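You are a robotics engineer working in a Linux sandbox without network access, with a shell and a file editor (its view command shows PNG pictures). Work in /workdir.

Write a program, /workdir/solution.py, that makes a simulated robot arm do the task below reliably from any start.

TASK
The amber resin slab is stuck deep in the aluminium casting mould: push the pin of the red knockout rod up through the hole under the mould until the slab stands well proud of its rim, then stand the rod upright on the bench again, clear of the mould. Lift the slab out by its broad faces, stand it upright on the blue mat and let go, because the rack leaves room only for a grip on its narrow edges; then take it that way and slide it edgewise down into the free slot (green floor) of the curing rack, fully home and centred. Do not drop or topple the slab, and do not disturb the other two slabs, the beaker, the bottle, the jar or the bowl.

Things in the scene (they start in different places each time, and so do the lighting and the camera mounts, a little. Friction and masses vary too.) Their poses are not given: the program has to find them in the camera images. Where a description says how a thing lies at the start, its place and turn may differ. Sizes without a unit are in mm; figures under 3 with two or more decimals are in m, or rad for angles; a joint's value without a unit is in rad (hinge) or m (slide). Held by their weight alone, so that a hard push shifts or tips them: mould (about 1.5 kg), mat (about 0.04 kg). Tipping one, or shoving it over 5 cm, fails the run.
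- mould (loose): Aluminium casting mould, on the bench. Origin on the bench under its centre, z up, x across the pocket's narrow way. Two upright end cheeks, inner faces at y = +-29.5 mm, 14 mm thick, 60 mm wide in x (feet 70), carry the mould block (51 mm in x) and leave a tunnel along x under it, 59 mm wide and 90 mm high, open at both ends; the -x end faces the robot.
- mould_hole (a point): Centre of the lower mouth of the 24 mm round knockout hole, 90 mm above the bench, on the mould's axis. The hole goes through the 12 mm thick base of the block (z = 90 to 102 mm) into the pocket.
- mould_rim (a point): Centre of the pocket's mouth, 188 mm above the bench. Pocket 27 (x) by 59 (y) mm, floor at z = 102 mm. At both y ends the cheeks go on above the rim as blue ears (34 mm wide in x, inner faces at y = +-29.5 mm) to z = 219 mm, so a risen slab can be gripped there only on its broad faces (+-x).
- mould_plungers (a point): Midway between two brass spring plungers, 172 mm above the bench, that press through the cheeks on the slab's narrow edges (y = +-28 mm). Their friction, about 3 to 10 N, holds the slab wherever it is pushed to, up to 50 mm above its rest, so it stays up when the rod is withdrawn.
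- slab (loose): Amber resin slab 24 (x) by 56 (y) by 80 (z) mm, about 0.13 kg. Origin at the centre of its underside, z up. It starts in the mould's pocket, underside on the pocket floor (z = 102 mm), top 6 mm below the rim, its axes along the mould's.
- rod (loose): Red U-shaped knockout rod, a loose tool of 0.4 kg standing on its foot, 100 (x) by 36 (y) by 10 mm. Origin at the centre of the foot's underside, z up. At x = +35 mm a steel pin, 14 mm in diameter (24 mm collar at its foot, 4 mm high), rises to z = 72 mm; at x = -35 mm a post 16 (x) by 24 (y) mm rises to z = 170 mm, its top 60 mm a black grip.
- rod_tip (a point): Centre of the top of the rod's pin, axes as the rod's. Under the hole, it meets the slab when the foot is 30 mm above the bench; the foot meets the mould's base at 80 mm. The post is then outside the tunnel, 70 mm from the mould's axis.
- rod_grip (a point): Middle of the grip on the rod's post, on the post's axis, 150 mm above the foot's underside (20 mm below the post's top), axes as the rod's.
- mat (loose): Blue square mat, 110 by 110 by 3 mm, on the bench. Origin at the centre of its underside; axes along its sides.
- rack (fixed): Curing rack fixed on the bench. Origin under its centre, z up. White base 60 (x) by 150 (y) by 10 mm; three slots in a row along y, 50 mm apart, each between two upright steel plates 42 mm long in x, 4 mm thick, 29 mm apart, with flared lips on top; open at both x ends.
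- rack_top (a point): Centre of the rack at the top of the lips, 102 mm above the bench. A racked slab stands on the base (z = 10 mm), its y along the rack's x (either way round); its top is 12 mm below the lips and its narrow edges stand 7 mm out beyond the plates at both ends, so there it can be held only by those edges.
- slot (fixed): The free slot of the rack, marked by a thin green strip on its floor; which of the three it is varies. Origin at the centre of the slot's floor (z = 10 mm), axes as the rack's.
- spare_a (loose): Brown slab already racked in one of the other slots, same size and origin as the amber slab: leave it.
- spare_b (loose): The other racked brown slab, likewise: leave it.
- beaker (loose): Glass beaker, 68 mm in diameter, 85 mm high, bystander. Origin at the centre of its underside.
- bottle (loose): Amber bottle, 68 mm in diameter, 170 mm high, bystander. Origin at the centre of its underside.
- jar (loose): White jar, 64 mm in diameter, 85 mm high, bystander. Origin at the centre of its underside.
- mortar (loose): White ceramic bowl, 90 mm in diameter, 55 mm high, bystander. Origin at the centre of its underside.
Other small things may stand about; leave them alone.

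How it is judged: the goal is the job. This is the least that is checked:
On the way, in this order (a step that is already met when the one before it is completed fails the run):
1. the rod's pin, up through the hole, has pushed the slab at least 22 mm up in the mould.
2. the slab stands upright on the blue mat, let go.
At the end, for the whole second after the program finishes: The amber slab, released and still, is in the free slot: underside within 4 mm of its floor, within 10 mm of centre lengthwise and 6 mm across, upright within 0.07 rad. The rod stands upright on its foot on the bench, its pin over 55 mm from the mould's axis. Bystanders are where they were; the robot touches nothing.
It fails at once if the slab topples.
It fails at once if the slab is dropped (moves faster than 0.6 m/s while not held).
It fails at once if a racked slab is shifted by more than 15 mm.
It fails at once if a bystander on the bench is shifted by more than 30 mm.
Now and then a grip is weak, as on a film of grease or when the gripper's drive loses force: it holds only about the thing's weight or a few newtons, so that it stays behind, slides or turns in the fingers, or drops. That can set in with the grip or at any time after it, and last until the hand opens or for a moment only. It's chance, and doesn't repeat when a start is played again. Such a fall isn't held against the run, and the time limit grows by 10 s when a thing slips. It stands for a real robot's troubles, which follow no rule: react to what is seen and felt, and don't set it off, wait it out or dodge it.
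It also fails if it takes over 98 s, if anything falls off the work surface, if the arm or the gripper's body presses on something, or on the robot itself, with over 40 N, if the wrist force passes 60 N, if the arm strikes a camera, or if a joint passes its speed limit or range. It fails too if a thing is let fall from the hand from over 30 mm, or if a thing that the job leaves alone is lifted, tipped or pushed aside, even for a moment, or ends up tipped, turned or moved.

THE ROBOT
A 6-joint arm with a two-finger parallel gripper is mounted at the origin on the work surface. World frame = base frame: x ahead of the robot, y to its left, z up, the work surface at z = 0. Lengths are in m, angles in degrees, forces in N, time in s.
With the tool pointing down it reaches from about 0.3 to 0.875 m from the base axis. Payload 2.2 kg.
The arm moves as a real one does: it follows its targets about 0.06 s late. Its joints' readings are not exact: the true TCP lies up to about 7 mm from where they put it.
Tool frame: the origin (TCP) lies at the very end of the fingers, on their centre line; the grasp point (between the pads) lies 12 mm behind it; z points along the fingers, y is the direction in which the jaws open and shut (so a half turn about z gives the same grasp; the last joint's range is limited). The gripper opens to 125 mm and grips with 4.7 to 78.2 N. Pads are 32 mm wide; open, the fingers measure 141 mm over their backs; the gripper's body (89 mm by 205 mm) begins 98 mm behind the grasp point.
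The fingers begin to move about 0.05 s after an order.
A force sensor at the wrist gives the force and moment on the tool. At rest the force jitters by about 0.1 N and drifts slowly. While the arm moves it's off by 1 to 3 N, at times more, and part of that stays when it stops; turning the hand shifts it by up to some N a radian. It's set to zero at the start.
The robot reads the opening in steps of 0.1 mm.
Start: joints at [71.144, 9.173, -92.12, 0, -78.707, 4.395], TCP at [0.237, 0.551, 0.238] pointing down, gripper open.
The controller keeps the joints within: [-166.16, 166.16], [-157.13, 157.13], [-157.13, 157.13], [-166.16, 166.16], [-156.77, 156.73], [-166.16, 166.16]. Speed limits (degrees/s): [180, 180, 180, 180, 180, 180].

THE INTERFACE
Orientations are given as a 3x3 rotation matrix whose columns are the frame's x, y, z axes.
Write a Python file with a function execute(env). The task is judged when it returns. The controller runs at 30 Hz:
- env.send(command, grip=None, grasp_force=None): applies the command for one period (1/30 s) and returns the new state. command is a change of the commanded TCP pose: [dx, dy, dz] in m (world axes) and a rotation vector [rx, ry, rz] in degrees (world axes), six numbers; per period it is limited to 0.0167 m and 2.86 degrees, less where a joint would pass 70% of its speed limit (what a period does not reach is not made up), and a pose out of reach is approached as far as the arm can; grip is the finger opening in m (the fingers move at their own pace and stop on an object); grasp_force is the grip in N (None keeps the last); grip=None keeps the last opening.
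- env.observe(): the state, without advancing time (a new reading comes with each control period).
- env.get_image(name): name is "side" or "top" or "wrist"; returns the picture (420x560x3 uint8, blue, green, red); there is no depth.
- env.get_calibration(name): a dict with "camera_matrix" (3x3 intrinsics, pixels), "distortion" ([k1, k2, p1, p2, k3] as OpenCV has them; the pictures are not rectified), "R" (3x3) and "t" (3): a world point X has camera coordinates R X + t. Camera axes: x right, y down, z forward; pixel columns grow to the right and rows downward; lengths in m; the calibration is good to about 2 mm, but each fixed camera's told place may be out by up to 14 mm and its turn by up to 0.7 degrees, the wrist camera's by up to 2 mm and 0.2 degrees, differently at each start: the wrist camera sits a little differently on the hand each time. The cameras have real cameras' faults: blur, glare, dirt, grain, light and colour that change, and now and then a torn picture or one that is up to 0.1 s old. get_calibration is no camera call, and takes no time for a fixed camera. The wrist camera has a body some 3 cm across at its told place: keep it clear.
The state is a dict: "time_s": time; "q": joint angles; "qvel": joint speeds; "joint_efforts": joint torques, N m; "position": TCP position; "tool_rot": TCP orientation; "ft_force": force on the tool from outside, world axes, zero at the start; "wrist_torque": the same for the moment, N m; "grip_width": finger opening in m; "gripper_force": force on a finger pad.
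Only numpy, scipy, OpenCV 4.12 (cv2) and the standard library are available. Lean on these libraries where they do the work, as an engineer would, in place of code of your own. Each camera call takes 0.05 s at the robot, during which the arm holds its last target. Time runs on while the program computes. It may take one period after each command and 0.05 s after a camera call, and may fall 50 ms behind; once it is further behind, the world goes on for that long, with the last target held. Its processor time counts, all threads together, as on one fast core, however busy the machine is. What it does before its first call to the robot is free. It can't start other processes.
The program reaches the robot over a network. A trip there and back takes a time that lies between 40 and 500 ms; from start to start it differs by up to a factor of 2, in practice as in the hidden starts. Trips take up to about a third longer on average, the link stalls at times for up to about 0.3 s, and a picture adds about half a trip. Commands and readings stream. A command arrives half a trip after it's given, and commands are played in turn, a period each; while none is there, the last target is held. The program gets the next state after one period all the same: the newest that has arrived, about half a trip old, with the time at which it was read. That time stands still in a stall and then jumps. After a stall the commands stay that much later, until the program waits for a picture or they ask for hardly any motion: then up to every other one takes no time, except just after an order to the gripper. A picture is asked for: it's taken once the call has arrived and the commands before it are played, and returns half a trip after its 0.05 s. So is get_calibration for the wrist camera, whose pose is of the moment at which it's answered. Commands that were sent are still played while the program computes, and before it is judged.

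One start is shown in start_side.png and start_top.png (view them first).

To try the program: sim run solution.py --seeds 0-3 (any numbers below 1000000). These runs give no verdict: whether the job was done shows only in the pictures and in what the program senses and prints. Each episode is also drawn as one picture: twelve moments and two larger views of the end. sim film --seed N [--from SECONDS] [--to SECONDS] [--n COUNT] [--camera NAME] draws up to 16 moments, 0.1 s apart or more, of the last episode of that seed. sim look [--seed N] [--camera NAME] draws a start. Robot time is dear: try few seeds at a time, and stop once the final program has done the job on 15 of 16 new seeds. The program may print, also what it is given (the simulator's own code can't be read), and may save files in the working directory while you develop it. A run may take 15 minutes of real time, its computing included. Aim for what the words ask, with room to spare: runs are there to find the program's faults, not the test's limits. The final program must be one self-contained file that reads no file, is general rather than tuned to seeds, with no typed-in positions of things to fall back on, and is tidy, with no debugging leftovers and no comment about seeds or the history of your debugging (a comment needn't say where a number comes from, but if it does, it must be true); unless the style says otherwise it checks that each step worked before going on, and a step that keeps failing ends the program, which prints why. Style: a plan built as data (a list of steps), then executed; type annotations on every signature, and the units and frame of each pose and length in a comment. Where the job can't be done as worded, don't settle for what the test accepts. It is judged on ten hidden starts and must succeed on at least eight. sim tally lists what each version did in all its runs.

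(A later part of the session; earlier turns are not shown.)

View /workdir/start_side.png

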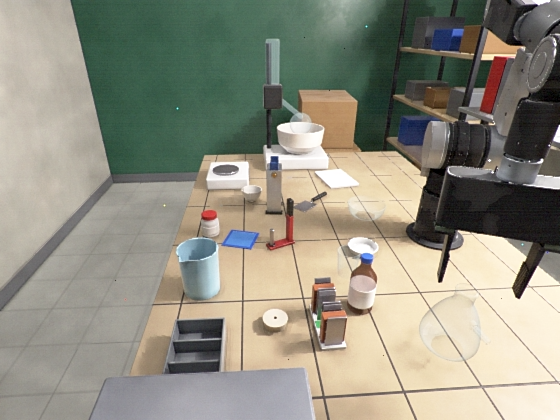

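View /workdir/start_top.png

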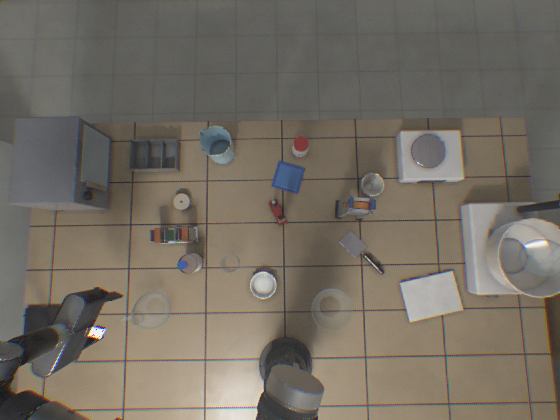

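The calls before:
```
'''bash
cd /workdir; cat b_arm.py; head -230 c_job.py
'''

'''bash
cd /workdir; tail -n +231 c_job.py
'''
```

```text

# ----------------------------------------------------------------------------------------- arm

RATE = 30            # control periods per second
TURN_SPEED = 70.0    # degrees/s
SMOOTHING = 7        # periods; about one cycle of the arm's own sway, which averaging cancels
WEAK_SHARE = 0.88    # a pad force below this share of the ordered one is a weak grip
BUMP_FORCE = 22.0    # N; more than this in a move meant to be free is a collision


def pose_vector(tool: Array) -> Array:
    """A tool pose as x, y, z (m) and yaw, pitch, roll (degrees) away from pointing down."""
    level = Rotation.from_matrix((tool @ turn(x=180.0))[:3, :3])
    return np.r_[tool[:3, 3], level.as_euler("ZYX", degrees=True)]


def vector_pose(vector: Array) -> Array:
    return shift(*vector[:3]) @ turn(z=vector[3]) @ turn(y=vector[4]) @ turn(x=vector[5] + 180.0)


class Arm:
    """Smooth, force-watched motion, the gripper and the wrist camera."""

    def __init__(self, env: Any) -> None:
        self.env = env
        self.states = [env.observe()]
        self.target = self.tool      # the commanded tool pose
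        self.lens = env.get_calibration("wrist")
        told = np.eye(4)
        told[:3, :3], told[:3, 3] = self.lens["R"], self.lens["t"]
        self.states.append(env.observe())
        self.mount = inverse(self.tool) @ inverse(told)  # camera pose in the tool frame
        self.held_width: float | None = None             # opening on the thing held, m
        self.least_force = 0.0                           # pad force below which the grip is weak, N

    @property
    def tool(self) -> Array:
        """The tool pose by the joints' readings."""
        pose = shift(*self.states[-1]["position"])
        pose[:3, :3] = self.states[-1]["tool_rot"]
        return pose

    @property
    def width(self) -> float:
        return float(self.states[-1]["grip_width"])

    @property
    def time(self) -> float:
        return float(self.states[-1]["time_s"])

    def force(self, periods: int = 2) -> Array:
        """Force on the tool, world axes, N, averaged over the last periods."""
        return np.mean([state["ft_force"] for state in self.states[-periods:]], axis=0)

    def grip_lost(self) -> bool:
        return self.held_width is not None and abs(self.width - self.held_width) > 4 * MM

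    def grip_failing(self) -> bool:
        pad_force = max(state["gripper_force"] for state in self.states[-2:])
        return self.grip_lost() or pad_force < self.least_force

    def check_grip(self) -> None:
        if self.grip_failing():
            raise StepFailed("the thing left the fingers" if self.grip_lost() else "the grip went weak")

    def command(self, pose: Array, **gripper: float) -> None:
        spin = Rotation.from_matrix(pose[:3, :3] @ self.target[:3, :3].T).as_rotvec(degrees=True)
        self.states.append(self.env.send(np.r_[pose[:3, 3] - self.target[:3, 3], spin], **gripper))
        self.target = pose

    def wait(self, seconds: float) -> None:
        for _ in range(round(seconds * RATE)):
            self.command(self.target)

    def glide(self, poses: Sequence[Array], speed: float,
              stop: Callable[[], bool] = lambda: False) -> bool:
        """Go through tool poses at up to `speed` (m/s), rounding the corners between them.
        Returns True if `stop` ended the motion early."""
        knots = np.array([pose_vector(pose) for pose in (self.target, *poses)])
        legs = np.diff(knots, axis=0)
        times = np.r_[0.0, np.cumsum(np.maximum(np.linalg.norm(legs[:, :3], axis=1) / speed,
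                                                np.linalg.norm(legs[:, 3:], axis=1) / TURN_SPEED) + 1e-6)]
        window = SMOOTHING if np.abs(legs[:, :3]).sum() > 0.015 else SMOOTHING - 2
        ticks = np.arange(2 - window, np.ceil(times[-1] * RATE) + window) / RATE
        path = np.stack([np.interp(ticks, times, column) for column in knots.T], axis=1)
        for _ in range(2):
            path = uniform_filter1d(path, window, axis=0, mode="nearest")
        for vector in (*path[:-1], knots[-1]):
            self.command(vector_pose(vector))
            if stop():
                return True
        return False

    def move(self, *poses: Array, speed: float = 0.35) -> None:
        """Move through free space; fails on a collision or if the grip does."""
        rest = self.force(4)

        def bumped() -> bool:
            return bool(np.linalg.norm(self.force() - rest) > BUMP_FORCE)

        if self.glide(poses, speed, lambda: bumped() or self.grip_failing()):
            self.check_grip()
            self.back_off(6)
            raise StepFailed("the hand bumped into something")

    def back_off(self, periods: int) -> None:
        """Ease a contact by going back to where the tool was some periods ago."""
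        self.glide([shift(*(self.states[-periods]["position"] - self.target[:3, 3])) @ self.target], 0.1)

    def feel(self, *poses: Array, speed: float, limit: float) -> bool:
        """Move until the force against the motion passes `limit` (N). Returns whether it did."""
        way = poses[-1][:3, 3] - self.target[:3, 3]
        way /= np.linalg.norm(way) + 1e-9
        rest = self.force(6)

        def touching() -> bool:
            return bool((rest - self.force()) @ way > limit)

        def must_stop() -> bool:
            for _ in range(RATE):  # while the link stalls nothing can be felt, so do not go on
                if self.states[-1]["time_s"] > self.states[-2]["time_s"]:
                    break
                self.command(self.target)
            return touching() or self.grip_failing()

        stopped = self.glide(poses, speed, must_stop)
        if not stopped:
            self.wait(0.1)
        self.check_grip()
        touched = stopped or touching()
        if touched:
            self.back_off(2)
        return touched

    def settle(self) -> None:
        """Wait until the arm is at rest."""
        self.wait(0.2)
        for _ in range(RATE):
            recent = np.array([(*state["position"], state["grip_width"] / 3) for state in self.states[-5:]])
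            fresh = self.states[-1]["time_s"] - self.states[-5]["time_s"] > 0.09
            if fresh and np.ptp(recent, axis=0).max() < 0.6 * MM:
                return
            self.command(self.target)

    def set_fingers(self, width: float, force: float | None = None) -> float:
        """Order an opening (m) and wait until the fingers stop; returns the opening reached."""
        self.command(self.target, grip=width, grasp_force=force)
        before = self.width
        for period in range(2 * RATE):
            self.command(self.target)
            recent = [state["grip_width"] for state in self.states[-4:]]
            fresh = self.states[-1]["time_s"] - self.states[-4]["time_s"] > 0.06
            begun = abs(self.width - before) > 1 * MM or period > RATE // 2
            if abs(self.width - width) < 1.5 * MM or (begun and fresh and np.ptp(recent) < 0.25 * MM):
                break
        return self.width

    def grasp(self, size: float, force: float) -> None:
        """Close on a thing of a known size (m) with a force in N."""
        width = self.set_fingers(0.0, force)
        if abs(width - size) > 3 * MM:
            self.release(size + 20 * MM)
            raise StepFailed(f"the fingers closed to {width / MM:.0f} mm, not {size / MM:.0f} mm")
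        self.held_width, self.least_force = width, WEAK_SHARE * force

    def release(self, width: float) -> None:
        self.held_width, self.least_force = None, 0.0
        self.set_fingers(width)

    def look(self) -> View:
        """Take a wrist picture with the arm at rest."""
        self.settle()
        self.check_grip()
        picture = self.env.get_image("wrist")
        self.states.append(self.env.observe())
        matrix = np.asarray(self.lens["camera_matrix"])
        image = cv2.undistort(picture, matrix, np.asarray(self.lens["distortion"]))
        return View(np.float32(image), matrix, self.tool @ self.mount, self.tool, self.width)

    def trim_mount(self, views: Sequence[View]) -> list[View]:
        """Correct the camera's place on the hand by where the pads show; returns the views redone."""
        on_hand = [replace(view, camera=self.mount, tool=np.eye(4)) for view in views]
        pads = fit_shape(on_hand, pad_outline(views[0].width), np.eye(4), (3, 3, 2, 0, 0, 0),
                         fingers_hide=False)
        if pads.support > 0.7:
            self.mount = inverse(pads.pose) @ self.mount
        return [replace(view, camera=view.tool @ self.mount) for view in views]


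# ------------------------------------------------------------------------------- keeping clear

@dataclass(frozen=True)
class Obstacle:
    """An upright prism on the bench: a rectangle grown by a radius. Sizes in m, its own frame."""
    pose: Array
    half_x: float
    half_y: float
    radius: float
    height: float

    def distance(self, points: Array) -> Array:
        """Level distance from world points (..., 2), m."""
        local = np.abs((points - self.pose[:2, 3]) @ self.pose[:2, :2]) - (self.half_x, self.half_y)
        return np.linalg.norm(np.maximum(local, 0.0), axis=-1) + np.minimum(local.max(-1), 0.0) - self.radius


def plan_carry(start: Array, goal: Array, discs: Array, heights: Sequence[float],
               obstacles: Sequence[Obstacle]) -> list[Array]:
    """Poses that carry a thing to above `goal` by the lowest, then shortest, clear way with at
    most one corner. discs: (x, y, radius) covering the thing in its own frame; heights: the
    heights of its underside to choose from; all m."""
    first, last = start[:2, 3], goal[:2, 3]
    grid = np.arange(-0.16, 0.161, 0.01)
    corners = (first + last) / 2 + np.array([(0.0, 0.0), *itertools.product(grid, grid)])
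    legs = np.linalg.norm(corners - first, axis=1), np.linalg.norm(last - corners, axis=1)
    share = legs[0] / (legs[0] + legs[1] + 1e-9)
    swing = wrap(yaw_of(goal) - yaw_of(start))
    along = np.linspace(0.0, 1.0, 16)
    centres = np.concatenate([first + (corners - first)[:, None] * along[:, None],
                              corners[:, None] + (last - corners)[:, None] * along[:, None]], axis=1)
    progress = np.hstack([np.outer(share, along), share[:, None] + np.outer(1 - share, along)])
    spokes = np.exp(1j * np.radians(yaw_of(start) + swing * progress))[..., None] * (discs[:, :2] @ (1, 1j))
    points = centres[:, :, None] + np.stack([spokes.real, spokes.imag], axis=-1)
    gaps = [(obstacle.distance(points) - discs[:, 2]).min(2) for obstacle in obstacles]
    for height in heights:
        clear = np.ones(len(corners), bool)
        for obstacle, gap in zip(obstacles, gaps):
            if obstacle.height + 10 * MM > height:
                # No way can be asked to be roomier than its own ends, but the goal must be free.
                clear &= gap.min(1) > min(20 * MM, gap[0, 0], max(gap[0, -1], 3 * MM)) - 2 * MM
        if clear.any():
            best = 0 if clear[0] else np.argmin(np.where(clear, legs[0] + legs[1], np.inf))
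            corner = shift(*corners[best], height) @ turn(z=yaw_of(start) + swing * share[best])
            return [corner] * bool(best) + [at_height(upright(goal), height)]
    raise StepFailed("there is no clear way to carry it")


# Points all over the underside of the gripper's body, tool frame, m.
HAND_BODY = np.array(list(itertools.product(np.linspace(-0.065, 0.045, 9), np.linspace(-0.103, 0.103, 16), [-0.110])))


def hand_gap(tool: Array, obstacles: Sequence[Obstacle]) -> float:
    """Level gap (m) between the gripper's body, pointing down, and what stands as high as it."""
    points = apply(tool, HAND_BODY)
    return min((float(obstacle.distance(points[:, :2]).min()) for obstacle in obstacles
                if obstacle.height > points[0, 2] - 8 * MM), default=1.0)


# ------------------------------------------------------------------------------------- the job

SURVEY_STOPS = ((0.54, 0.30), (0.54, 0.06), (0.54, -0.18))  # TCP x, y that show the whole reach, m
SURVEY_Z = 0.42        # TCP height for the survey, m
SAFE_Z = 0.26          # TCP height above everything within reach, m
GOOD_FIT = 0.6         # least support of an outline that is believed

ROD_HEIGHT = 0.170     # m
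ROD_GRIP = pointing_down(-0.035, 0.0, 0.128, -90.0)  # tool pose in the rod's frame
ROD_TIP = shift(0.035, 0.0, 0.072)                   # top of the pin in the rod's frame
ROD_DISCS = np.array([(x, 0.0, 0.021) for x in (-0.033, -0.011, 0.011, 0.033)])  # cover the foot, m
ROD_OPENING = 0.042    # finger opening round the post, m
ROD_CARRY_HEIGHTS = (0.032, 0.070, 0.100, 0.118)     # of the foot above the bench, m
TUNNEL_MOUTH = shift(-0.094)                         # rod pose before the tunnel, mould frame
# The pin top's way into the tunnel: x, y, z in the mould's frame (m), and the tilt (degrees)
# that lifts the foot's tail over low things lying before the mould.
TUNNEL_WAY = ((-0.043, 0.0, 0.083, 10.0), (-0.018, 0.0, 0.083, 10.0), (0.0, 0.0, 0.083, 5.0))
IN_HOLE = (0.0, 0.0, 0.097, 0.0)                     # likewise, just short of the slab
SLAB_REST = 0.102      # height of the slab's underside in the mould's frame at the start, m
PUSH = 0.042           # how far the slab is pushed up, m
WELL_PROUD = 0.030     # least rise of the slab that counts as pushed up, m
PLUNGERS_HOLD = 0.050  # greatest rise at which the plungers hold it, m
LEAST_RISE = 0.020     # least rise at which the fingers can still take it, m
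# Where the pin ends each try at the push: x, y in the mould's frame, m. If the slab sinks after
# a straight push, leaning it on a wall of the pocket helps the plungers hold it.
PUSH_ENDS = ((0.0, 0.0),) + ((-0.0035, 0.0), (0.0, -0.0035), (0.0, 0.0035)) * 2

MAT_TOP = 0.003        # m
SLAB_HEIGHT = 0.080    # m
SLAB_DISCS = np.array([(0.0, 0.0, 0.042)])           # covers the slab and the fingers on it, m
SLAB_CARRY_HEIGHTS = (0.122, 0.188, 0.240)           # of its underside above the bench, m
FACE_GRIP = pointing_down(0.0, 0.0, 0.194, -90.0)    # tool pose in the mould's frame
FACE_OPENING = 0.046   # finger opening round the broad faces, m
EDGE_OPENING = 0.080   # finger opening round the narrow edges, m
TURNING_Z = 0.130      # TCP height at which the gripper's body turns above the mould's ears, m
DEEP_GRIP = 0.034      # how far the fingers reach down the narrow edges, m
SHALLOW_GRIP = 0.020   # the same where the gripper's body must pass over the bottle or the rod, m


@dataclass
class Job:
    """What is known so far. Poses are in the world frame as the arm's readings have it."""
    arm: Arm
    mould: Array = field(init=False)
    rod: Array = field(init=False)
    rod_home: Array = field(init=False)   # where the rod stood at the start
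    mat: Array = field(init=False)
    rack: Array = field(init=False)
    free_y: float = field(init=False)     # the free slot's y in the rack's frame, m
    slab: Array = field(init=False)
    in_hand: Array = field(init=False)    # pose of the thing held, in the tool frame
    vessels: list[Obstacle] = field(default_factory=list)
    bottle_found: bool = False
    slab_rise: float = 0.0                # of the slab above its rest in the mould, m
    been_on_mat: bool = False

    def held(self) -> Array:
        """Where the thing held is at the commanded tool pose."""
        return self.arm.target @ self.in_hand

    def tool_for(self, pose: Array) -> Array:
        """The tool pose that puts the thing held at a pose."""
        return pose @ inverse(self.in_hand)

    def fixtures(self) -> Shape:
        """The mould and the rack, which may hide other things; world frame."""
        return MOULD.blocking(self.mould) + rack_shape(self.free_y).blocking(self.rack)

    def obstacles(self, with_rod: bool = True) -> list[Obstacle]:
        things = [Obstacle(self.mould, 0.035, 0.052, 0.0, 0.030),   # feet
                  Obstacle(self.mould, 0.030, 0.044, 0.0, 0.188),   # cheeks
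                  Obstacle(self.mould, 0.008, 0.057, 0.0, 0.180),   # plungers
                  Obstacle(self.mould, 0.017, 0.044, 0.0, 0.226),   # ears and risen slab
                  Obstacle(self.rack, 0.030, 0.075, 0.0, 0.102), *self.vessels]
        return things + [Obstacle(self.rod @ shift(-0.035), 0.008, 0.012, 0.0, 0.170)] * with_rod

    def pin_in_mould(self, rod: Array) -> Array:
        """The pin top's place in the mould's frame, m."""
        return (inverse(self.mould) @ rod @ ROD_TIP)[:3, 3]

    def in_tunnel(self, rod: Array) -> bool:
        x, y, _ = self.pin_in_mould(rod)
        return bool(abs(x) < 0.050 and abs(y) < 0.025)

    def slots(self) -> list[Array]:
        """The racked slab's pose, either way round."""
        return [self.rack @ shift(0.0, self.free_y, RACK_FLOOR) @ turn(z=yaw) for yaw in (-90.0, 90.0)]


def believed(fit: Fit, name: str, least: float = GOOD_FIT) -> Array:
    if fit.support < least:
        raise StepFailed(f"the {name} is not seen where it should be (match {fit.support:.2f})")
    return fit.pose


def sight(job: Job, name: str, fitter: Callable[[View], Fit]) -> tuple[Array, View]:
    """A thing's pose from a picture taken now, or from a second one if the first is bad."""
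    view = job.arm.look()
    fit = fitter(view)
    if fit.support < GOOD_FIT:
        view = job.arm.look()
        fit = fitter(view)
    return believed(fit, name), view


def travel(arm: Arm, goal: Array) -> None:
    """Take the empty hand to a tool pose at SAFE_Z or higher, rising first if need be."""
    if arm.target[2, 3] < SAFE_Z - 0.01:
        arm.move(at_height(arm.target, SAFE_Z), at_height(arm.target, SAFE_Z + 0.01), goal)
    else:
        arm.move(goal)


def measure(job: Job, name: str, shape: Shape, guess: Array, hover: Array, opening: float,
            blockers: Shape = Shape()) -> Array:
    """Pose of a standing thing from two pictures: one from straight above it, then one from
    `hover` (a tool pose in the thing's frame), where the hand is left with `opening` (m)."""
    arm = job.arm
    travel(arm, at_height(guess @ hover, SAFE_Z) @ shift(-arm.mount[0, 3]))
    arm.command(arm.target, grip=opening)
    rough, above = sight(job, name, lambda view: fit_shape([view], shape, guess, (10, 10, 4, 0, 0, 8), blockers))
    arm.move(at_height(rough @ hover, SAFE_Z), rough @ hover, speed=0.25)
    return sight(job, name, lambda view: fit_shape([above, view], shape, rough, (2, 2, 5, 0, 0, 2), blockers))[0]


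def see_held(job: Job, name: str, shape: Shape, height: float) -> float:
    """Measure how a thing of some height (m) sits in the fingers; returns how far its underside
    has slipped, m. It is taken to have slid along them, and swung too only if that fits badly."""
    in_tool = shape.placed(job.in_hand)

    def fitter(view: View) -> Fit:
        for spread in ((1, 0.5, 4, 0, 0.3, 0), (4, 0.5, 4, 0, 10, 0)):
            fit = best_fit(fit_shape([view], in_tool, view.tool @ shift(z=drop), spread, job.fixtures())
                           for drop in np.arange(0.0, max(height - job.in_hand[2, 3], MM), 0.007))
            if fit.support > GOOD_FIT + 0.1:
                break
        return fit

    moved, view = sight(job, name, fitter)
    now = inverse(view.tool) @ moved @ job.in_hand
    slip = float(np.linalg.norm(now[:3, 3] - job.in_hand[:3, 3]))
    note(name + " held", inverse(job.in_hand) @ now)
    if slip > 3 * MM:
        job.in_hand = now
    return slip


def set_down(job: Job, place: Array, opening: float) -> None:
    """Lower the thing held towards a pose until its landing is felt, and open to `opening` (m)."""
    arm = job.arm
    arm.least_force = 0.0
    landed = (job.held()[2, 3] > place[2, 3] + 0.006
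              and arm.feel(job.tool_for(shift(z=0.005) @ place), speed=0.04, limit=5.0))
    if not landed:
        arm.feel(job.tool_for(shift(z=-0.008) @ place), speed=0.012, limit=2.2)
    note("down", inverse(place) @ job.held())
    arm.release(opening)


def overlook(job: Job, place: Array) -> list[View]:
    """Two pictures from high up of the bench round a pose."""
    views = []
    for side in (-0.05, 0.05):
        travel(job.arm, pointing_down(place[0, 3] - 0.03, place[1, 3] + side, SURVEY_Z - 0.08, 0.0))
        job.arm.command(job.arm.target, grip=0.125)
        views.append(job.arm.look())
    return views


def spot_rod(views: Sequence[View]) -> Array:
    """The rod's pose: of the two likeliest red places, either way round, the best outline."""
    yaws = range(-180, 180, 8)
    first = believed(find_patches(views, ROD_PATCHES, yaws), "rod", 0.2)
    second = find_patches(views, ROD_PATCHES, yaws, map_distance(first) > 0.06).pose
    return believed(best_fit(fit_shape(views, ROD, place @ turn(z=yaw), (6, 6, 0, 0, 0, 6))
                             for place in (first, second) for yaw in (0.0, 180.0)), "rod", 0.45)


def spot_rack(views: Sequence[View]) -> tuple[Array, float]:
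    """The rack's pose and its free slot's y (rack frame, m), by colours and outline together."""
    options = []
    for free_y in SLOT_PLACES:
        colours = find_patches(views, rack_patches(free_y), range(-60, 61, 6))
        outline = fit_shape(views[:2], rack_shape(free_y), colours.pose, (6, 6, 0, 0, 0, 6))
        options.append((colours.quality + outline.quality, outline, free_y))
    note("racks", [(round(o[0], 2), round(o[1].quality, 2), round(o[1].support, 2)) for o in options])
    _, outline, free_y = max(options, key=lambda option: option[0])
    return believed(outline, "rack"), free_y


def survey(job: Job) -> None:
    """Find everything roughly, from high above the bench."""
    arm = job.arm
    views = []
    for x, y in SURVEY_STOPS:
        travel(arm, pointing_down(x, y, SURVEY_Z, 0.0))
        views.append(arm.look())
        arm.target = arm.tool  # at rest the arm stands on its target, which was only guessed so far
    views = arm.trim_mount(views)
    job.mat = believed(find_patches(views, MAT_PATCHES, range(-45, 45, 6)), "mat", 0.4)
    job.mould = believed(find_patches(views, MOULD_PATCHES, range(-60, 61, 6)), "mould", 0.25)
    job.rod = job.rod_home = spot_rod(views)
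    job.rack, job.free_y = spot_rack(views)
    note("survey", job.mat, job.mould, job.rod, job.rack)

    known = np.array([pose[:2, 3] for pose in (job.mat, job.mould, job.rod, job.rack)])
    job.vessels = [Obstacle(pose, 0.0, 0.0, (radius + 3) * MM, height * MM)
                   for radius, height in ((33, 85), (43, 55)) for pose in find_rims(views, radius, height)
                   if np.linalg.norm(known - pose[:2, 3], axis=1).min() > 0.065]
    bottle = find_patches(views, BOTTLE_PATCHES, [0.0],
                          (map_distance(job.mould) > 0.10) & (map_distance(job.mat) > 0.10))
    job.bottle_found = bottle.support > 0.5
    if job.bottle_found:
        job.vessels += [Obstacle(bottle.pose, 0.0, 0.0, 0.034, 0.145), Obstacle(bottle.pose, 0.0, 0.0, 0.020, 0.170)]


def measure_mould(job: Job) -> None:
    job.mould = measure(job, "mould", MOULD, job.mould, pointing_down(0.0, 0.0, SAFE_Z, -90.0), 0.125)


# The rod.

def reach_for_rod(job: Job) -> None:
    job.rod = measure(job, "rod", ROD, job.rod, shift(z=0.070) @ ROD_GRIP, ROD_OPENING, job.fixtures())
    job.arm.move(job.rod @ ROD_GRIP, speed=0.12)


def see_rod_standing(job: Job, spread: float) -> View:
    """Measure the rod on the bench afresh, up to `spread` (mm) from where it was."""
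```

```text
    job.rod, view = sight(job, "rod", lambda view: fit_shape(
        [view], ROD, job.rod, (spread, spread, 0, 0, 0, 4), job.fixtures()))
    return view


def check_rod_held(job: Job) -> None:
    if see_held(job, "rod", ROD, ROD_HEIGHT) > 3.5 * MM:
        raise StepFailed("the rod has slipped in the fingers")


def lift_rod(job: Job) -> None:
    """Grip the post across its thin way, so that the pads bear the push's moment flat on."""
    arm = job.arm
    job.in_hand = inverse(ROD_GRIP)
    arm.grasp(0.016, 75.0)
    job.in_hand = inverse(see_rod_standing(job, 3).tool) @ job.rod
    note("rod in hand", ROD_GRIP @ job.in_hand)
    arm.move(shift(z=0.011 if job.in_tunnel(job.rod) else 0.030) @ arm.target, speed=0.08)
    check_rod_held(job)


def carry_rod(job: Job, goal: Array) -> None:
    way = plan_carry(job.held(), goal, ROD_DISCS, ROD_CARRY_HEIGHTS, job.obstacles(with_rod=False))
    note("way", *way)
    arm, height, least_force = job.arm, way[0][2, 3], job.arm.least_force
    if height > ROD_CARRY_HEIGHTS[0]:
        arm.move(job.tool_for(at_height(job.held(), height)), speed=0.15)
        arm.least_force = 0.0  # there is no setting it down while it is over other things
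    for pose in way:
        arm.move(job.tool_for(pose), speed=0.18)
    arm.least_force = least_force


def pin_at(job: Job, x: float, y: float, z: float, tilt: float = 0.0) -> Array:
    """The tool pose that puts the pin's top at x, y, z (m, mould frame) with a tilt in degrees."""
    return job.tool_for(job.mould @ shift(x, y, z) @ turn(y=tilt) @ inverse(ROD_TIP))


def bring_pin_under_hole(job: Job) -> None:
    if job.slab_rise > WELL_PROUD:
        return
    if job.in_tunnel(job.held()):
        job.arm.move(pin_at(job, *TUNNEL_WAY[-1]), speed=0.04)
        return
    carry_rod(job, job.mould @ TUNNEL_MOUTH)
    job.arm.move(pin_at(job, *TUNNEL_WAY[0]), speed=0.10)
    check_rod_held(job)
    job.arm.move(*[pin_at(job, *stop) for stop in TUNNEL_WAY[1:]], speed=0.05)


def fit_slab_in_mould(job: Job, view: View) -> Fit:
    """The slab at whatever height it stands in the mould."""
    return best_fit(fit_shape([view], SLAB, job.mould @ shift(z=SLAB_REST + rise), (2.5, 0.3, 5, 0, 0, 2),
                              MOULD.blocking(job.mould))
                    for rise in np.arange(0.006, 0.070, 0.009))


def rise_of(job: Job, slab: Array) -> float:
    """How far a slab pose is above its rest in the mould, m."""
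    return float(slab[2, 3] - job.mould[2, 3] - SLAB_REST)


def slab_stays_up(job: Job) -> bool:
    """Whether two pictures, a moment apart, show the slab well proud and not sinking."""
    first = job.arm.look()
    before = fit_slab_in_mould(job, first)
    job.arm.wait(0.3)
    # Both heights are found the same way, so that they share their errors.
    before, after = (fit_shape([view], SLAB, before.pose, (0, 0, 9, 0, 0, 0), MOULD.blocking(job.mould))
                     for view in (first, job.arm.look()))
    note("stays", rise_of(job, before.pose), before.support, rise_of(job, after.pose), after.support)
    stays = (min(before.support, after.support) > GOOD_FIT and rise_of(job, after.pose) > WELL_PROUD
             and before.pose[2, 3] - after.pose[2, 3] < 2 * MM)
    job.slab_rise = rise_of(job, after.pose) if stays else 0.0
    return stays


def push_slab_up(job: Job) -> None:
    if job.slab_rise > WELL_PROUD:
        return
    arm, top = job.arm, SLAB_REST + PUSH
    arm.wait(0.2)
    if arm.feel(pin_at(job, *IN_HOLE), speed=0.02, limit=6.0):
        arm.move(pin_at(job, *TUNNEL_WAY[-1]), speed=0.04)
        arm.settle()
        raise StepFailed("the pin missed the hole", resume="measure the mould")
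    for x, y in PUSH_ENDS:
        if x or y:
            arm.move(pin_at(job, 0.0, 0.0, top - 0.004), speed=0.04)
        arm.feel(pin_at(job, x, y, top), speed=0.012 if x or y else 0.04, limit=18.0)
        arm.move(pin_at(job, x, y, top - 0.012), speed=0.05)
        if slab_stays_up(job):
            break
        check_rod_held(job)
        print("the slab does not stay up: pushing it again")
    else:
        raise StepFailed("the plungers do not hold the slab up")
    if arm.feel(pin_at(job, *IN_HOLE), pin_at(job, *TUNNEL_WAY[-1]), speed=0.05, limit=8.0):
        raise StepFailed("the rod met the bench early, so it has slipped")


def lower_rod(job: Job) -> None:
    """Set the rod down on the bench right where it is."""
    job.rod = at_height(upright(job.held()), job.rod[2, 3])
    set_down(job, job.rod, ROD_OPENING)


def stand_rod(job: Job) -> None:
    """Draw the rod out of the tunnel and stand it where it was found."""
    arm = job.arm
    if job.in_tunnel(job.held()):
        pin_x = job.pin_in_mould(job.held())[0]
        way_out = [stop for stop in TUNNEL_WAY[:0:-1] if stop[0] < pin_x - 2 * MM] + [TUNNEL_WAY[0]]
        arm.move(*[pin_at(job, *stop) for stop in way_out],
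                 job.tool_for(job.mould @ shift(z=ROD_CARRY_HEIGHTS[0]) @ TUNNEL_MOUTH), speed=0.07)
    carry_rod(job, job.rod_home)
    if job.held()[2, 3] > 0.045:
        arm.move(job.tool_for(at_height(job.held(), 0.045)), speed=0.15)
    lower_rod(job)
    arm.move(shift(z=0.070) @ arm.target, speed=0.2)
    see_rod_standing(job, 6)
    if np.linalg.norm(job.pin_in_mould(job.rod)[:2]) < 0.060:
        raise StepFailed("the rod stands too near the mould")


def recover_rod(job: Job) -> str:
    """Get the rod standing on the bench and let go of it, ready for a fresh grip."""
    arm = job.arm
    if arm.held_width is None:
        with suppress(StepFailed):  # in the tunnel it is too well hidden to be spotted from afar
            job.rod = spot_rod(overlook(job, job.rod))
        return "reach for the rod"
    try:
        lower_rod(job)
        see_rod_standing(job, 8)
        arm.move(job.rod @ ROD_GRIP, speed=0.06)
        return "lift the rod"
    except StepFailed:
        arm.release(ROD_OPENING)
        return "reach for the rod"


# The slab.

def seated(job: Job, slab: Array) -> Array:
    """A gripped slab's pose in the tool frame. The jaws centre and square it, which leaves only
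    its place along the pads to be taken from its pose before the grip."""
    loose = inverse(job.arm.tool) @ slab
    return shift(loose[0, 3], 0.0, loose[2, 3]) @ turn(z=90.0 * round(yaw_of(loose) / 90.0)) @ turn(x=180.0)


def note_slab_in_mould(job: Job, view: View) -> None:
    """Take the slab's height in the mould from a picture; fail if it is too low to grip."""
    slab = fit_slab_in_mould(job, view)
    if slab.support < GOOD_FIT:
        slab = fit_slab_in_mould(job, job.arm.look())
    job.slab_rise = rise_of(job, slab.pose) if slab.support > GOOD_FIT else 0.0
    note("rise", job.slab_rise, slab.support)
    job.slab = job.mould @ shift(z=SLAB_REST + job.slab_rise)
    if job.slab_rise < LEAST_RISE:
        raise StepFailed("the slab is not standing proud of the mould", resume="reach for the rod")


def reach_for_faces(job: Job) -> None:
    arm = job.arm
    travel(arm, job.mould @ at_height(FACE_GRIP, SAFE_Z + 0.005))
    arm.command(arm.target, grip=0.110)
    risen = SLAB.blocking(job.mould @ shift(z=SLAB_REST + job.slab_rise))
    job.mould, view = sight(job, "mould", lambda view: fit_shape([view], MOULD, job.mould, (5, 5, 0, 0, 0, 4), risen))
    note_slab_in_mould(job, view)
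    arm.command(arm.target, grip=FACE_OPENING)
    arm.move(job.mould @ FACE_GRIP, speed=0.12)


def lift_by_faces(job: Job) -> None:
    """Draw the slab up while the plungers can still catch it, check the grip, then lift it out."""
    arm = job.arm
    arm.grasp(0.024, 60.0)
    job.in_hand = seated(job, job.slab)
    arm.move(shift(z=0.010) @ arm.target, speed=0.05)
    if see_held(job, "slab", SLAB, SLAB_HEIGHT) > 6 * MM:
        raise StepFailed("the slab has slipped in the fingers")
    arm.move(job.tool_for(at_height(job.held(), job.mould[2, 3] + 0.232)), speed=0.12)


def recover_in_mould(job: Job) -> str:
    """Give the slab back to the plungers and let go of it, ready for a fresh grip."""
    arm = job.arm
    arm.least_force = 0.0
    try:
        if arm.held_width is not None:
            if rise_of(job, job.held()) > PLUNGERS_HOLD + 0.006:
                arm.feel(job.tool_for(at_height(job.held(), job.mould[2, 3] + SLAB_REST + PLUNGERS_HOLD)),
                         speed=0.05, limit=10.0)
            arm.release(FACE_OPENING)
            arm.move(job.mould @ FACE_GRIP, speed=0.06)
            note_slab_in_mould(job, arm.look())
            return "lift the slab by its broad faces"
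    except StepFailed:
        arm.release(FACE_OPENING)
    return "reach for the broad faces"


def edge_grips(job: Job) -> list[Array]:
    """The two tool poses, in the slab's frame, that grip its narrow edges as deep as there is
    room for at the rack."""
    def grips(depth: float) -> list[Array]:
        return [pointing_down(0.0, 0.0, SLAB_HEIGHT - depth, yaw) for yaw in (0.0, 180.0)]

    room = min(hand_gap(job.slots()[0] @ grip, job.obstacles()) for grip in grips(DEEP_GRIP))
    return grips(DEEP_GRIP if job.bottle_found and room > 0.015 else SHALLOW_GRIP)


def grip_cost(job: Job, tool: Array) -> float:
    """How badly a tool pose suits: tight for the gripper's body, or far round the last joint."""
    wrist = abs(wrap(yaw_of(tool) - np.degrees(np.arctan2(tool[1, 3], tool[0, 3]))))
    crowding = max(0.0, 0.025 - hand_gap(tool, job.obstacles()))
    return 4 * (crowding / MM) ** 2 + abs(yaw_of(tool) + 90.0) + 1e4 * (wrist > 150 or abs(yaw_of(tool)) > 170)


def choose_place(job: Job) -> Array:
    """A pose for the slab on the mat in which the hand has room for both grips."""
    grips, now = edge_grips(job), inverse(job.in_hand)
    offsets = [0j, *(0.025 * np.exp(1j * np.radians(np.arange(0, 360, 30))))]  # from the mat's centre, m

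    def cost(place: Array) -> float:
        return (grip_cost(job, place @ now) + min(grip_cost(job, place @ grip) for grip in grips)
                + np.linalg.norm(place[:2, 3] - job.mat[:2, 3]) / MM)

    heading = yaw_of(now)
    return min((shift(*job.mat[:2, 3], MAT_TOP) @ shift(offset.real, offset.imag) @ turn(z=yaw - heading)
                for offset in offsets for yaw in range(-150, 31, 15)), key=cost)


def stand_slab_on_mat(job: Job) -> None:
    arm, place = job.arm, choose_place(job)
    arm.least_force = 0.0  # from here on the mat is the nearest safe place, however the grip is
    note("place", place, hand_gap(job.tool_for(place), job.obstacles()), [round(hand_gap(place @ g, job.obstacles()),3) for g in edge_grips(job)])
    above = at_height(place, job.held()[2, 3])
    arm.move(job.tool_for(above), speed=0.22)
    arm.move(job.tool_for(shift(z=0.032) @ place), speed=0.22)
    with suppress(StepFailed):  # unseen, it is still safely lowered by feel
        if see_held(job, "slab", SLAB, SLAB_HEIGHT) > 3 * MM:
            arm.move(job.tool_for(at_height(place, max(job.held()[2, 3], 0.020))), speed=0.05)
    job.slab = place
    set_down(job, place, FACE_OPENING + 0.006)
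    job.been_on_mat = True


def reach_for_edges(job: Job) -> None:
    """Check from above that the slab stands free, and put the open fingers round its narrow edges."""
    arm = job.arm
    grip = min(edge_grips(job), key=lambda grip: grip_cost(job, job.slab @ grip))
    hover = at_height(job.slab @ grip, TURNING_Z)
    if np.linalg.norm(arm.target[:2, 3] - hover[:2, 3]) > 0.02:
        travel(arm, at_height(hover, SAFE_Z))
    else:
        arm.move(at_height(arm.target, TURNING_Z), speed=0.2)
    arm.command(arm.target, grip=EDGE_OPENING)
    arm.move(hover)
    see_slab_standing(job, 10)
    note("slab on mat", job.slab, grip)
    arm.move(at_height(job.slab @ grip, TURNING_Z - 0.015), job.slab @ grip, speed=0.12)


def see_slab_standing(job: Job, spread: float) -> None:
    """Measure the standing slab afresh, up to `spread` (mm) from where it was."""
    job.slab = sight(job, "slab", lambda view: fit_shape(
        [view], SLAB, job.slab, (spread, spread, 0, 0, 0, 6), job.fixtures()))[0]


def lift_by_edges(job: Job) -> None:
    arm = job.arm
    arm.grasp(0.056, 60.0)
    job.in_hand = seated(job, job.slab)
    see_slab_standing(job, 3)
    job.in_hand = seated(job, job.slab)
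    arm.move(shift(z=0.012) @ arm.target, speed=0.06)
    if see_held(job, "slab", SLAB, SLAB_HEIGHT) > 5 * MM:
        raise StepFailed("the slab has slipped in the fingers")
    arm.move(job.tool_for(at_height(job.held(), SLAB_CARRY_HEIGHTS[0])), speed=0.15)


def recover_on_mat(job: Job) -> str:
    """Stand the slab back where it was and let go of it, ready for a fresh grip."""
    arm = job.arm
    arm.least_force = 0.0
    if arm.held_width is None:
        return recover_fallen_slab(job)
    try:
        if job.held()[2, 3] > 0.045 and not arm.grip_lost():
            arm.move(job.tool_for(at_height(job.held(), 0.040)), speed=0.15)
        set_down(job, job.slab, EDGE_OPENING)
        see_slab_standing(job, 6)
        grip = min(edge_grips(job), key=lambda grip: abs(wrap(yaw_of(job.slab @ grip) - yaw_of(arm.target))))
        arm.move(job.slab @ grip, speed=0.06)
        return "lift the slab by its narrow edges"
    except StepFailed:
        arm.release(EDGE_OPENING)
        return "reach for the narrow edges"


def slot_pose(job: Job) -> Array:
    """The racked slab's pose, the way round that brings the camera to the rack's -y side."""
    return min(job.slots(), key=lambda pose: abs(wrap(yaw_of(job.tool_for(pose)) - yaw_of(job.rack) + 90.0)))


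def bring_slab_over_slot(job: Job) -> None:
    """Measure the rack first from beside the slot, the slab out of the way, then from above it."""
    if not job.been_on_mat:
        raise StepFailed("the slab has not stood on the mat yet")
    arm, rack = job.arm, rack_shape(job.free_y)
    arm.least_force = 0.0  # from here on the slot is the nearest safe place, however the grip is
    beside = job.rack @ shift(y=0.060 - job.free_y / 2) @ inverse(job.rack) @ slot_pose(job)
    way = plan_carry(job.held(), beside, SLAB_DISCS, SLAB_CARRY_HEIGHTS, job.obstacles())
    note("way", *way)
    height = way[0][2, 3]
    if height > job.held()[2, 3] + 0.005:
        arm.move(job.tool_for(at_height(job.held(), height)), speed=0.15)
    arm.move(*[job.tool_for(pose) for pose in way], speed=0.2)
    job.rack, aside = sight(job, "rack", lambda view: fit_shape(
        [view], rack, job.rack, (10, 10, 4, 0, 0, 8), SLAB.blocking(job.held())))
    arm.move(job.tool_for(at_height(slot_pose(job), height)),
             job.tool_for(at_height(slot_pose(job), SLAB_CARRY_HEIGHTS[0])), speed=0.15)
    job.rack = sight(job, "rack", lambda view: fit_shape(
        [aside, view], rack, job.rack, (2, 2, 4, 0, 0, 2), SLAB.blocking(job.held())))[0]
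    note("rack", job.rack)
    see_held(job, "slab", SLAB, SLAB_HEIGHT)


def slide_slab_home(job: Job) -> None:
    arm, home = job.arm, slot_pose(job)
    job.slab = home
    if arm.feel(*[job.tool_for(shift(z=z) @ home) for z in (0.102, 0.040)], speed=0.04, limit=8.0):
        raise StepFailed("the slab caught on the rack")
    set_down(job, home, EDGE_OPENING - 0.004)
    arm.move(at_height(arm.target, 0.140), speed=0.15)


def check_racked(job: Job) -> None:
    job.slab = sight(job, "slab", lambda view: fit_shape(
        [view], SLAB, job.slab, (3, 12, 6, 0, 0, 4), job.fixtures()))[0]
    across, along, up = (inverse(job.slots()[0]) @ job.slab)[:3, 3]
    note("final", inverse(job.slots()[0]) @ job.slab)
    if abs(across) > 4 * MM or abs(along) > 6 * MM or up > 3.5 * MM:
        raise StepFailed(f"the slab is {across / MM:.0f} mm across, {along / MM:.0f} mm along and "
                         f"{up / MM:.0f} mm up from home", resume="reach for the narrow edges")


def recover_in_transit(job: Job) -> str:
    """Go on with the slab if it is still held; else look for it."""
    arm = job.arm
    if arm.held_width is None or arm.grip_lost():
        return recover_fallen_slab(job)
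    if not job.been_on_mat:
        arm.move(job.tool_for(at_height(job.held(), SLAB_CARRY_HEIGHTS[-1])), speed=0.1)
        return "stand the slab on the mat"
    arm.move(job.tool_for(at_height(job.held(), SLAB_CARRY_HEIGHTS[0])), speed=0.1)
    return "bring the slab over the slot"


def recover_fallen_slab(job: Job) -> str:
    """Look for a slab that has left the fingers: in the slot, or standing anywhere else."""
    arm = job.arm
    last_seen = job.slab if arm.held_width is None else job.held()
    arm.release(EDGE_OPENING)
    home = job.slots()[0]
    if job.been_on_mat and np.linalg.norm(last_seen[:2, 3] - home[:2, 3]) < 0.03:
        arm.move(at_height(arm.target, max(arm.target[2, 3], 0.140)), speed=0.15)
        racked = fit_shape([arm.look()], SLAB, home, (3, 15, 4, 0, 0, 4), job.fixtures())
        if racked.support > GOOD_FIT:
            job.slab = racked.pose
            return "check the racked slab"
    views = overlook(job, last_seen)
    allowed = np.all([map_distance(last_seen) < 0.15,
                      *(thing.distance(MAP_POINTS) > 0.02 for thing in job.obstacles())], axis=0)
    rough = believed(find_patches(views, SLAB_PATCHES, range(-90, 90, 8), allowed), "fallen slab", 0.2)
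    standing = fit_shape(views, SLAB, rough, (10, 10, 3, 0, 0, 8), job.fixtures())
    note("fallen", standing.pose, standing.support)
    if standing.support < GOOD_FIT + 0.1:
        raise StepFailed("the fallen slab is not standing upright")
    job.slab = standing.pose
    return "reach for the narrow edges"


def start_over(job: Job) -> str:
    job.arm.release(0.125)
    return "survey the bench"


# ------------------------------------------------------------------------------------ the plan

@dataclass(frozen=True)
class Step:
    """`action` does and checks the step; after a failure `recover` makes things safe and names
    the step to go on from."""
    name: str
    action: Callable[[Job], None]
    recover: Callable[[Job], str]


PLAN = [
    Step("survey the bench", survey, start_over),
    Step("measure the mould", measure_mould, start_over),
    Step("reach for the rod", reach_for_rod, recover_rod),
    Step("lift the rod", lift_rod, recover_rod),
    Step("bring the pin under the hole", bring_pin_under_hole, recover_rod),
    Step("push the slab up", push_slab_up, recover_rod),
    Step("stand the rod on the bench", stand_rod, recover_rod),
    Step("reach for the broad faces", reach_for_faces, recover_in_mould),
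    Step("lift the slab by its broad faces", lift_by_faces, recover_in_mould),
    Step("stand the slab on the mat", stand_slab_on_mat, recover_in_transit),
    Step("reach for the narrow edges", reach_for_edges, recover_on_mat),
    Step("lift the slab by its narrow edges", lift_by_edges, recover_on_mat),
    Step("bring the slab over the slot", bring_slab_over_slot, recover_in_transit),
    Step("slide the slab home", slide_slab_home, recover_in_transit),
    Step("check the racked slab", check_racked, recover_in_transit),
]
MOST_FAILURES = 5  # of one step


def execute(env: Any) -> None:
    """Run the plan, recovering from failed steps until one has failed too often."""
    job = Job(Arm(env))
    names = [step.name for step in PLAN]
    failures: Counter[str] = Counter()
    index = 0
    while index < len(PLAN):
        step = PLAN[index]
        try:
            step.action(job)
            print(f"{job.arm.time:5.1f} s  done: {step.name}")
            index += 1
        except StepFailed as failure:
            print(f"{job.arm.time:5.1f} s  failed: {step.name}: {failure}")
            failures[step.name] += 1
            if failures[step.name] > MOST_FAILURES:
                print(f"giving up: '{step.name}' keeps failing")
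                return
            try:
                resume = step.recover(job)
            except StepFailed as worse:
                print(f"giving up: no way to recover, because {worse}")
                return
            index = names.index(failure.resume or resume)
    print("the slab is racked and the rod stands clear")
```

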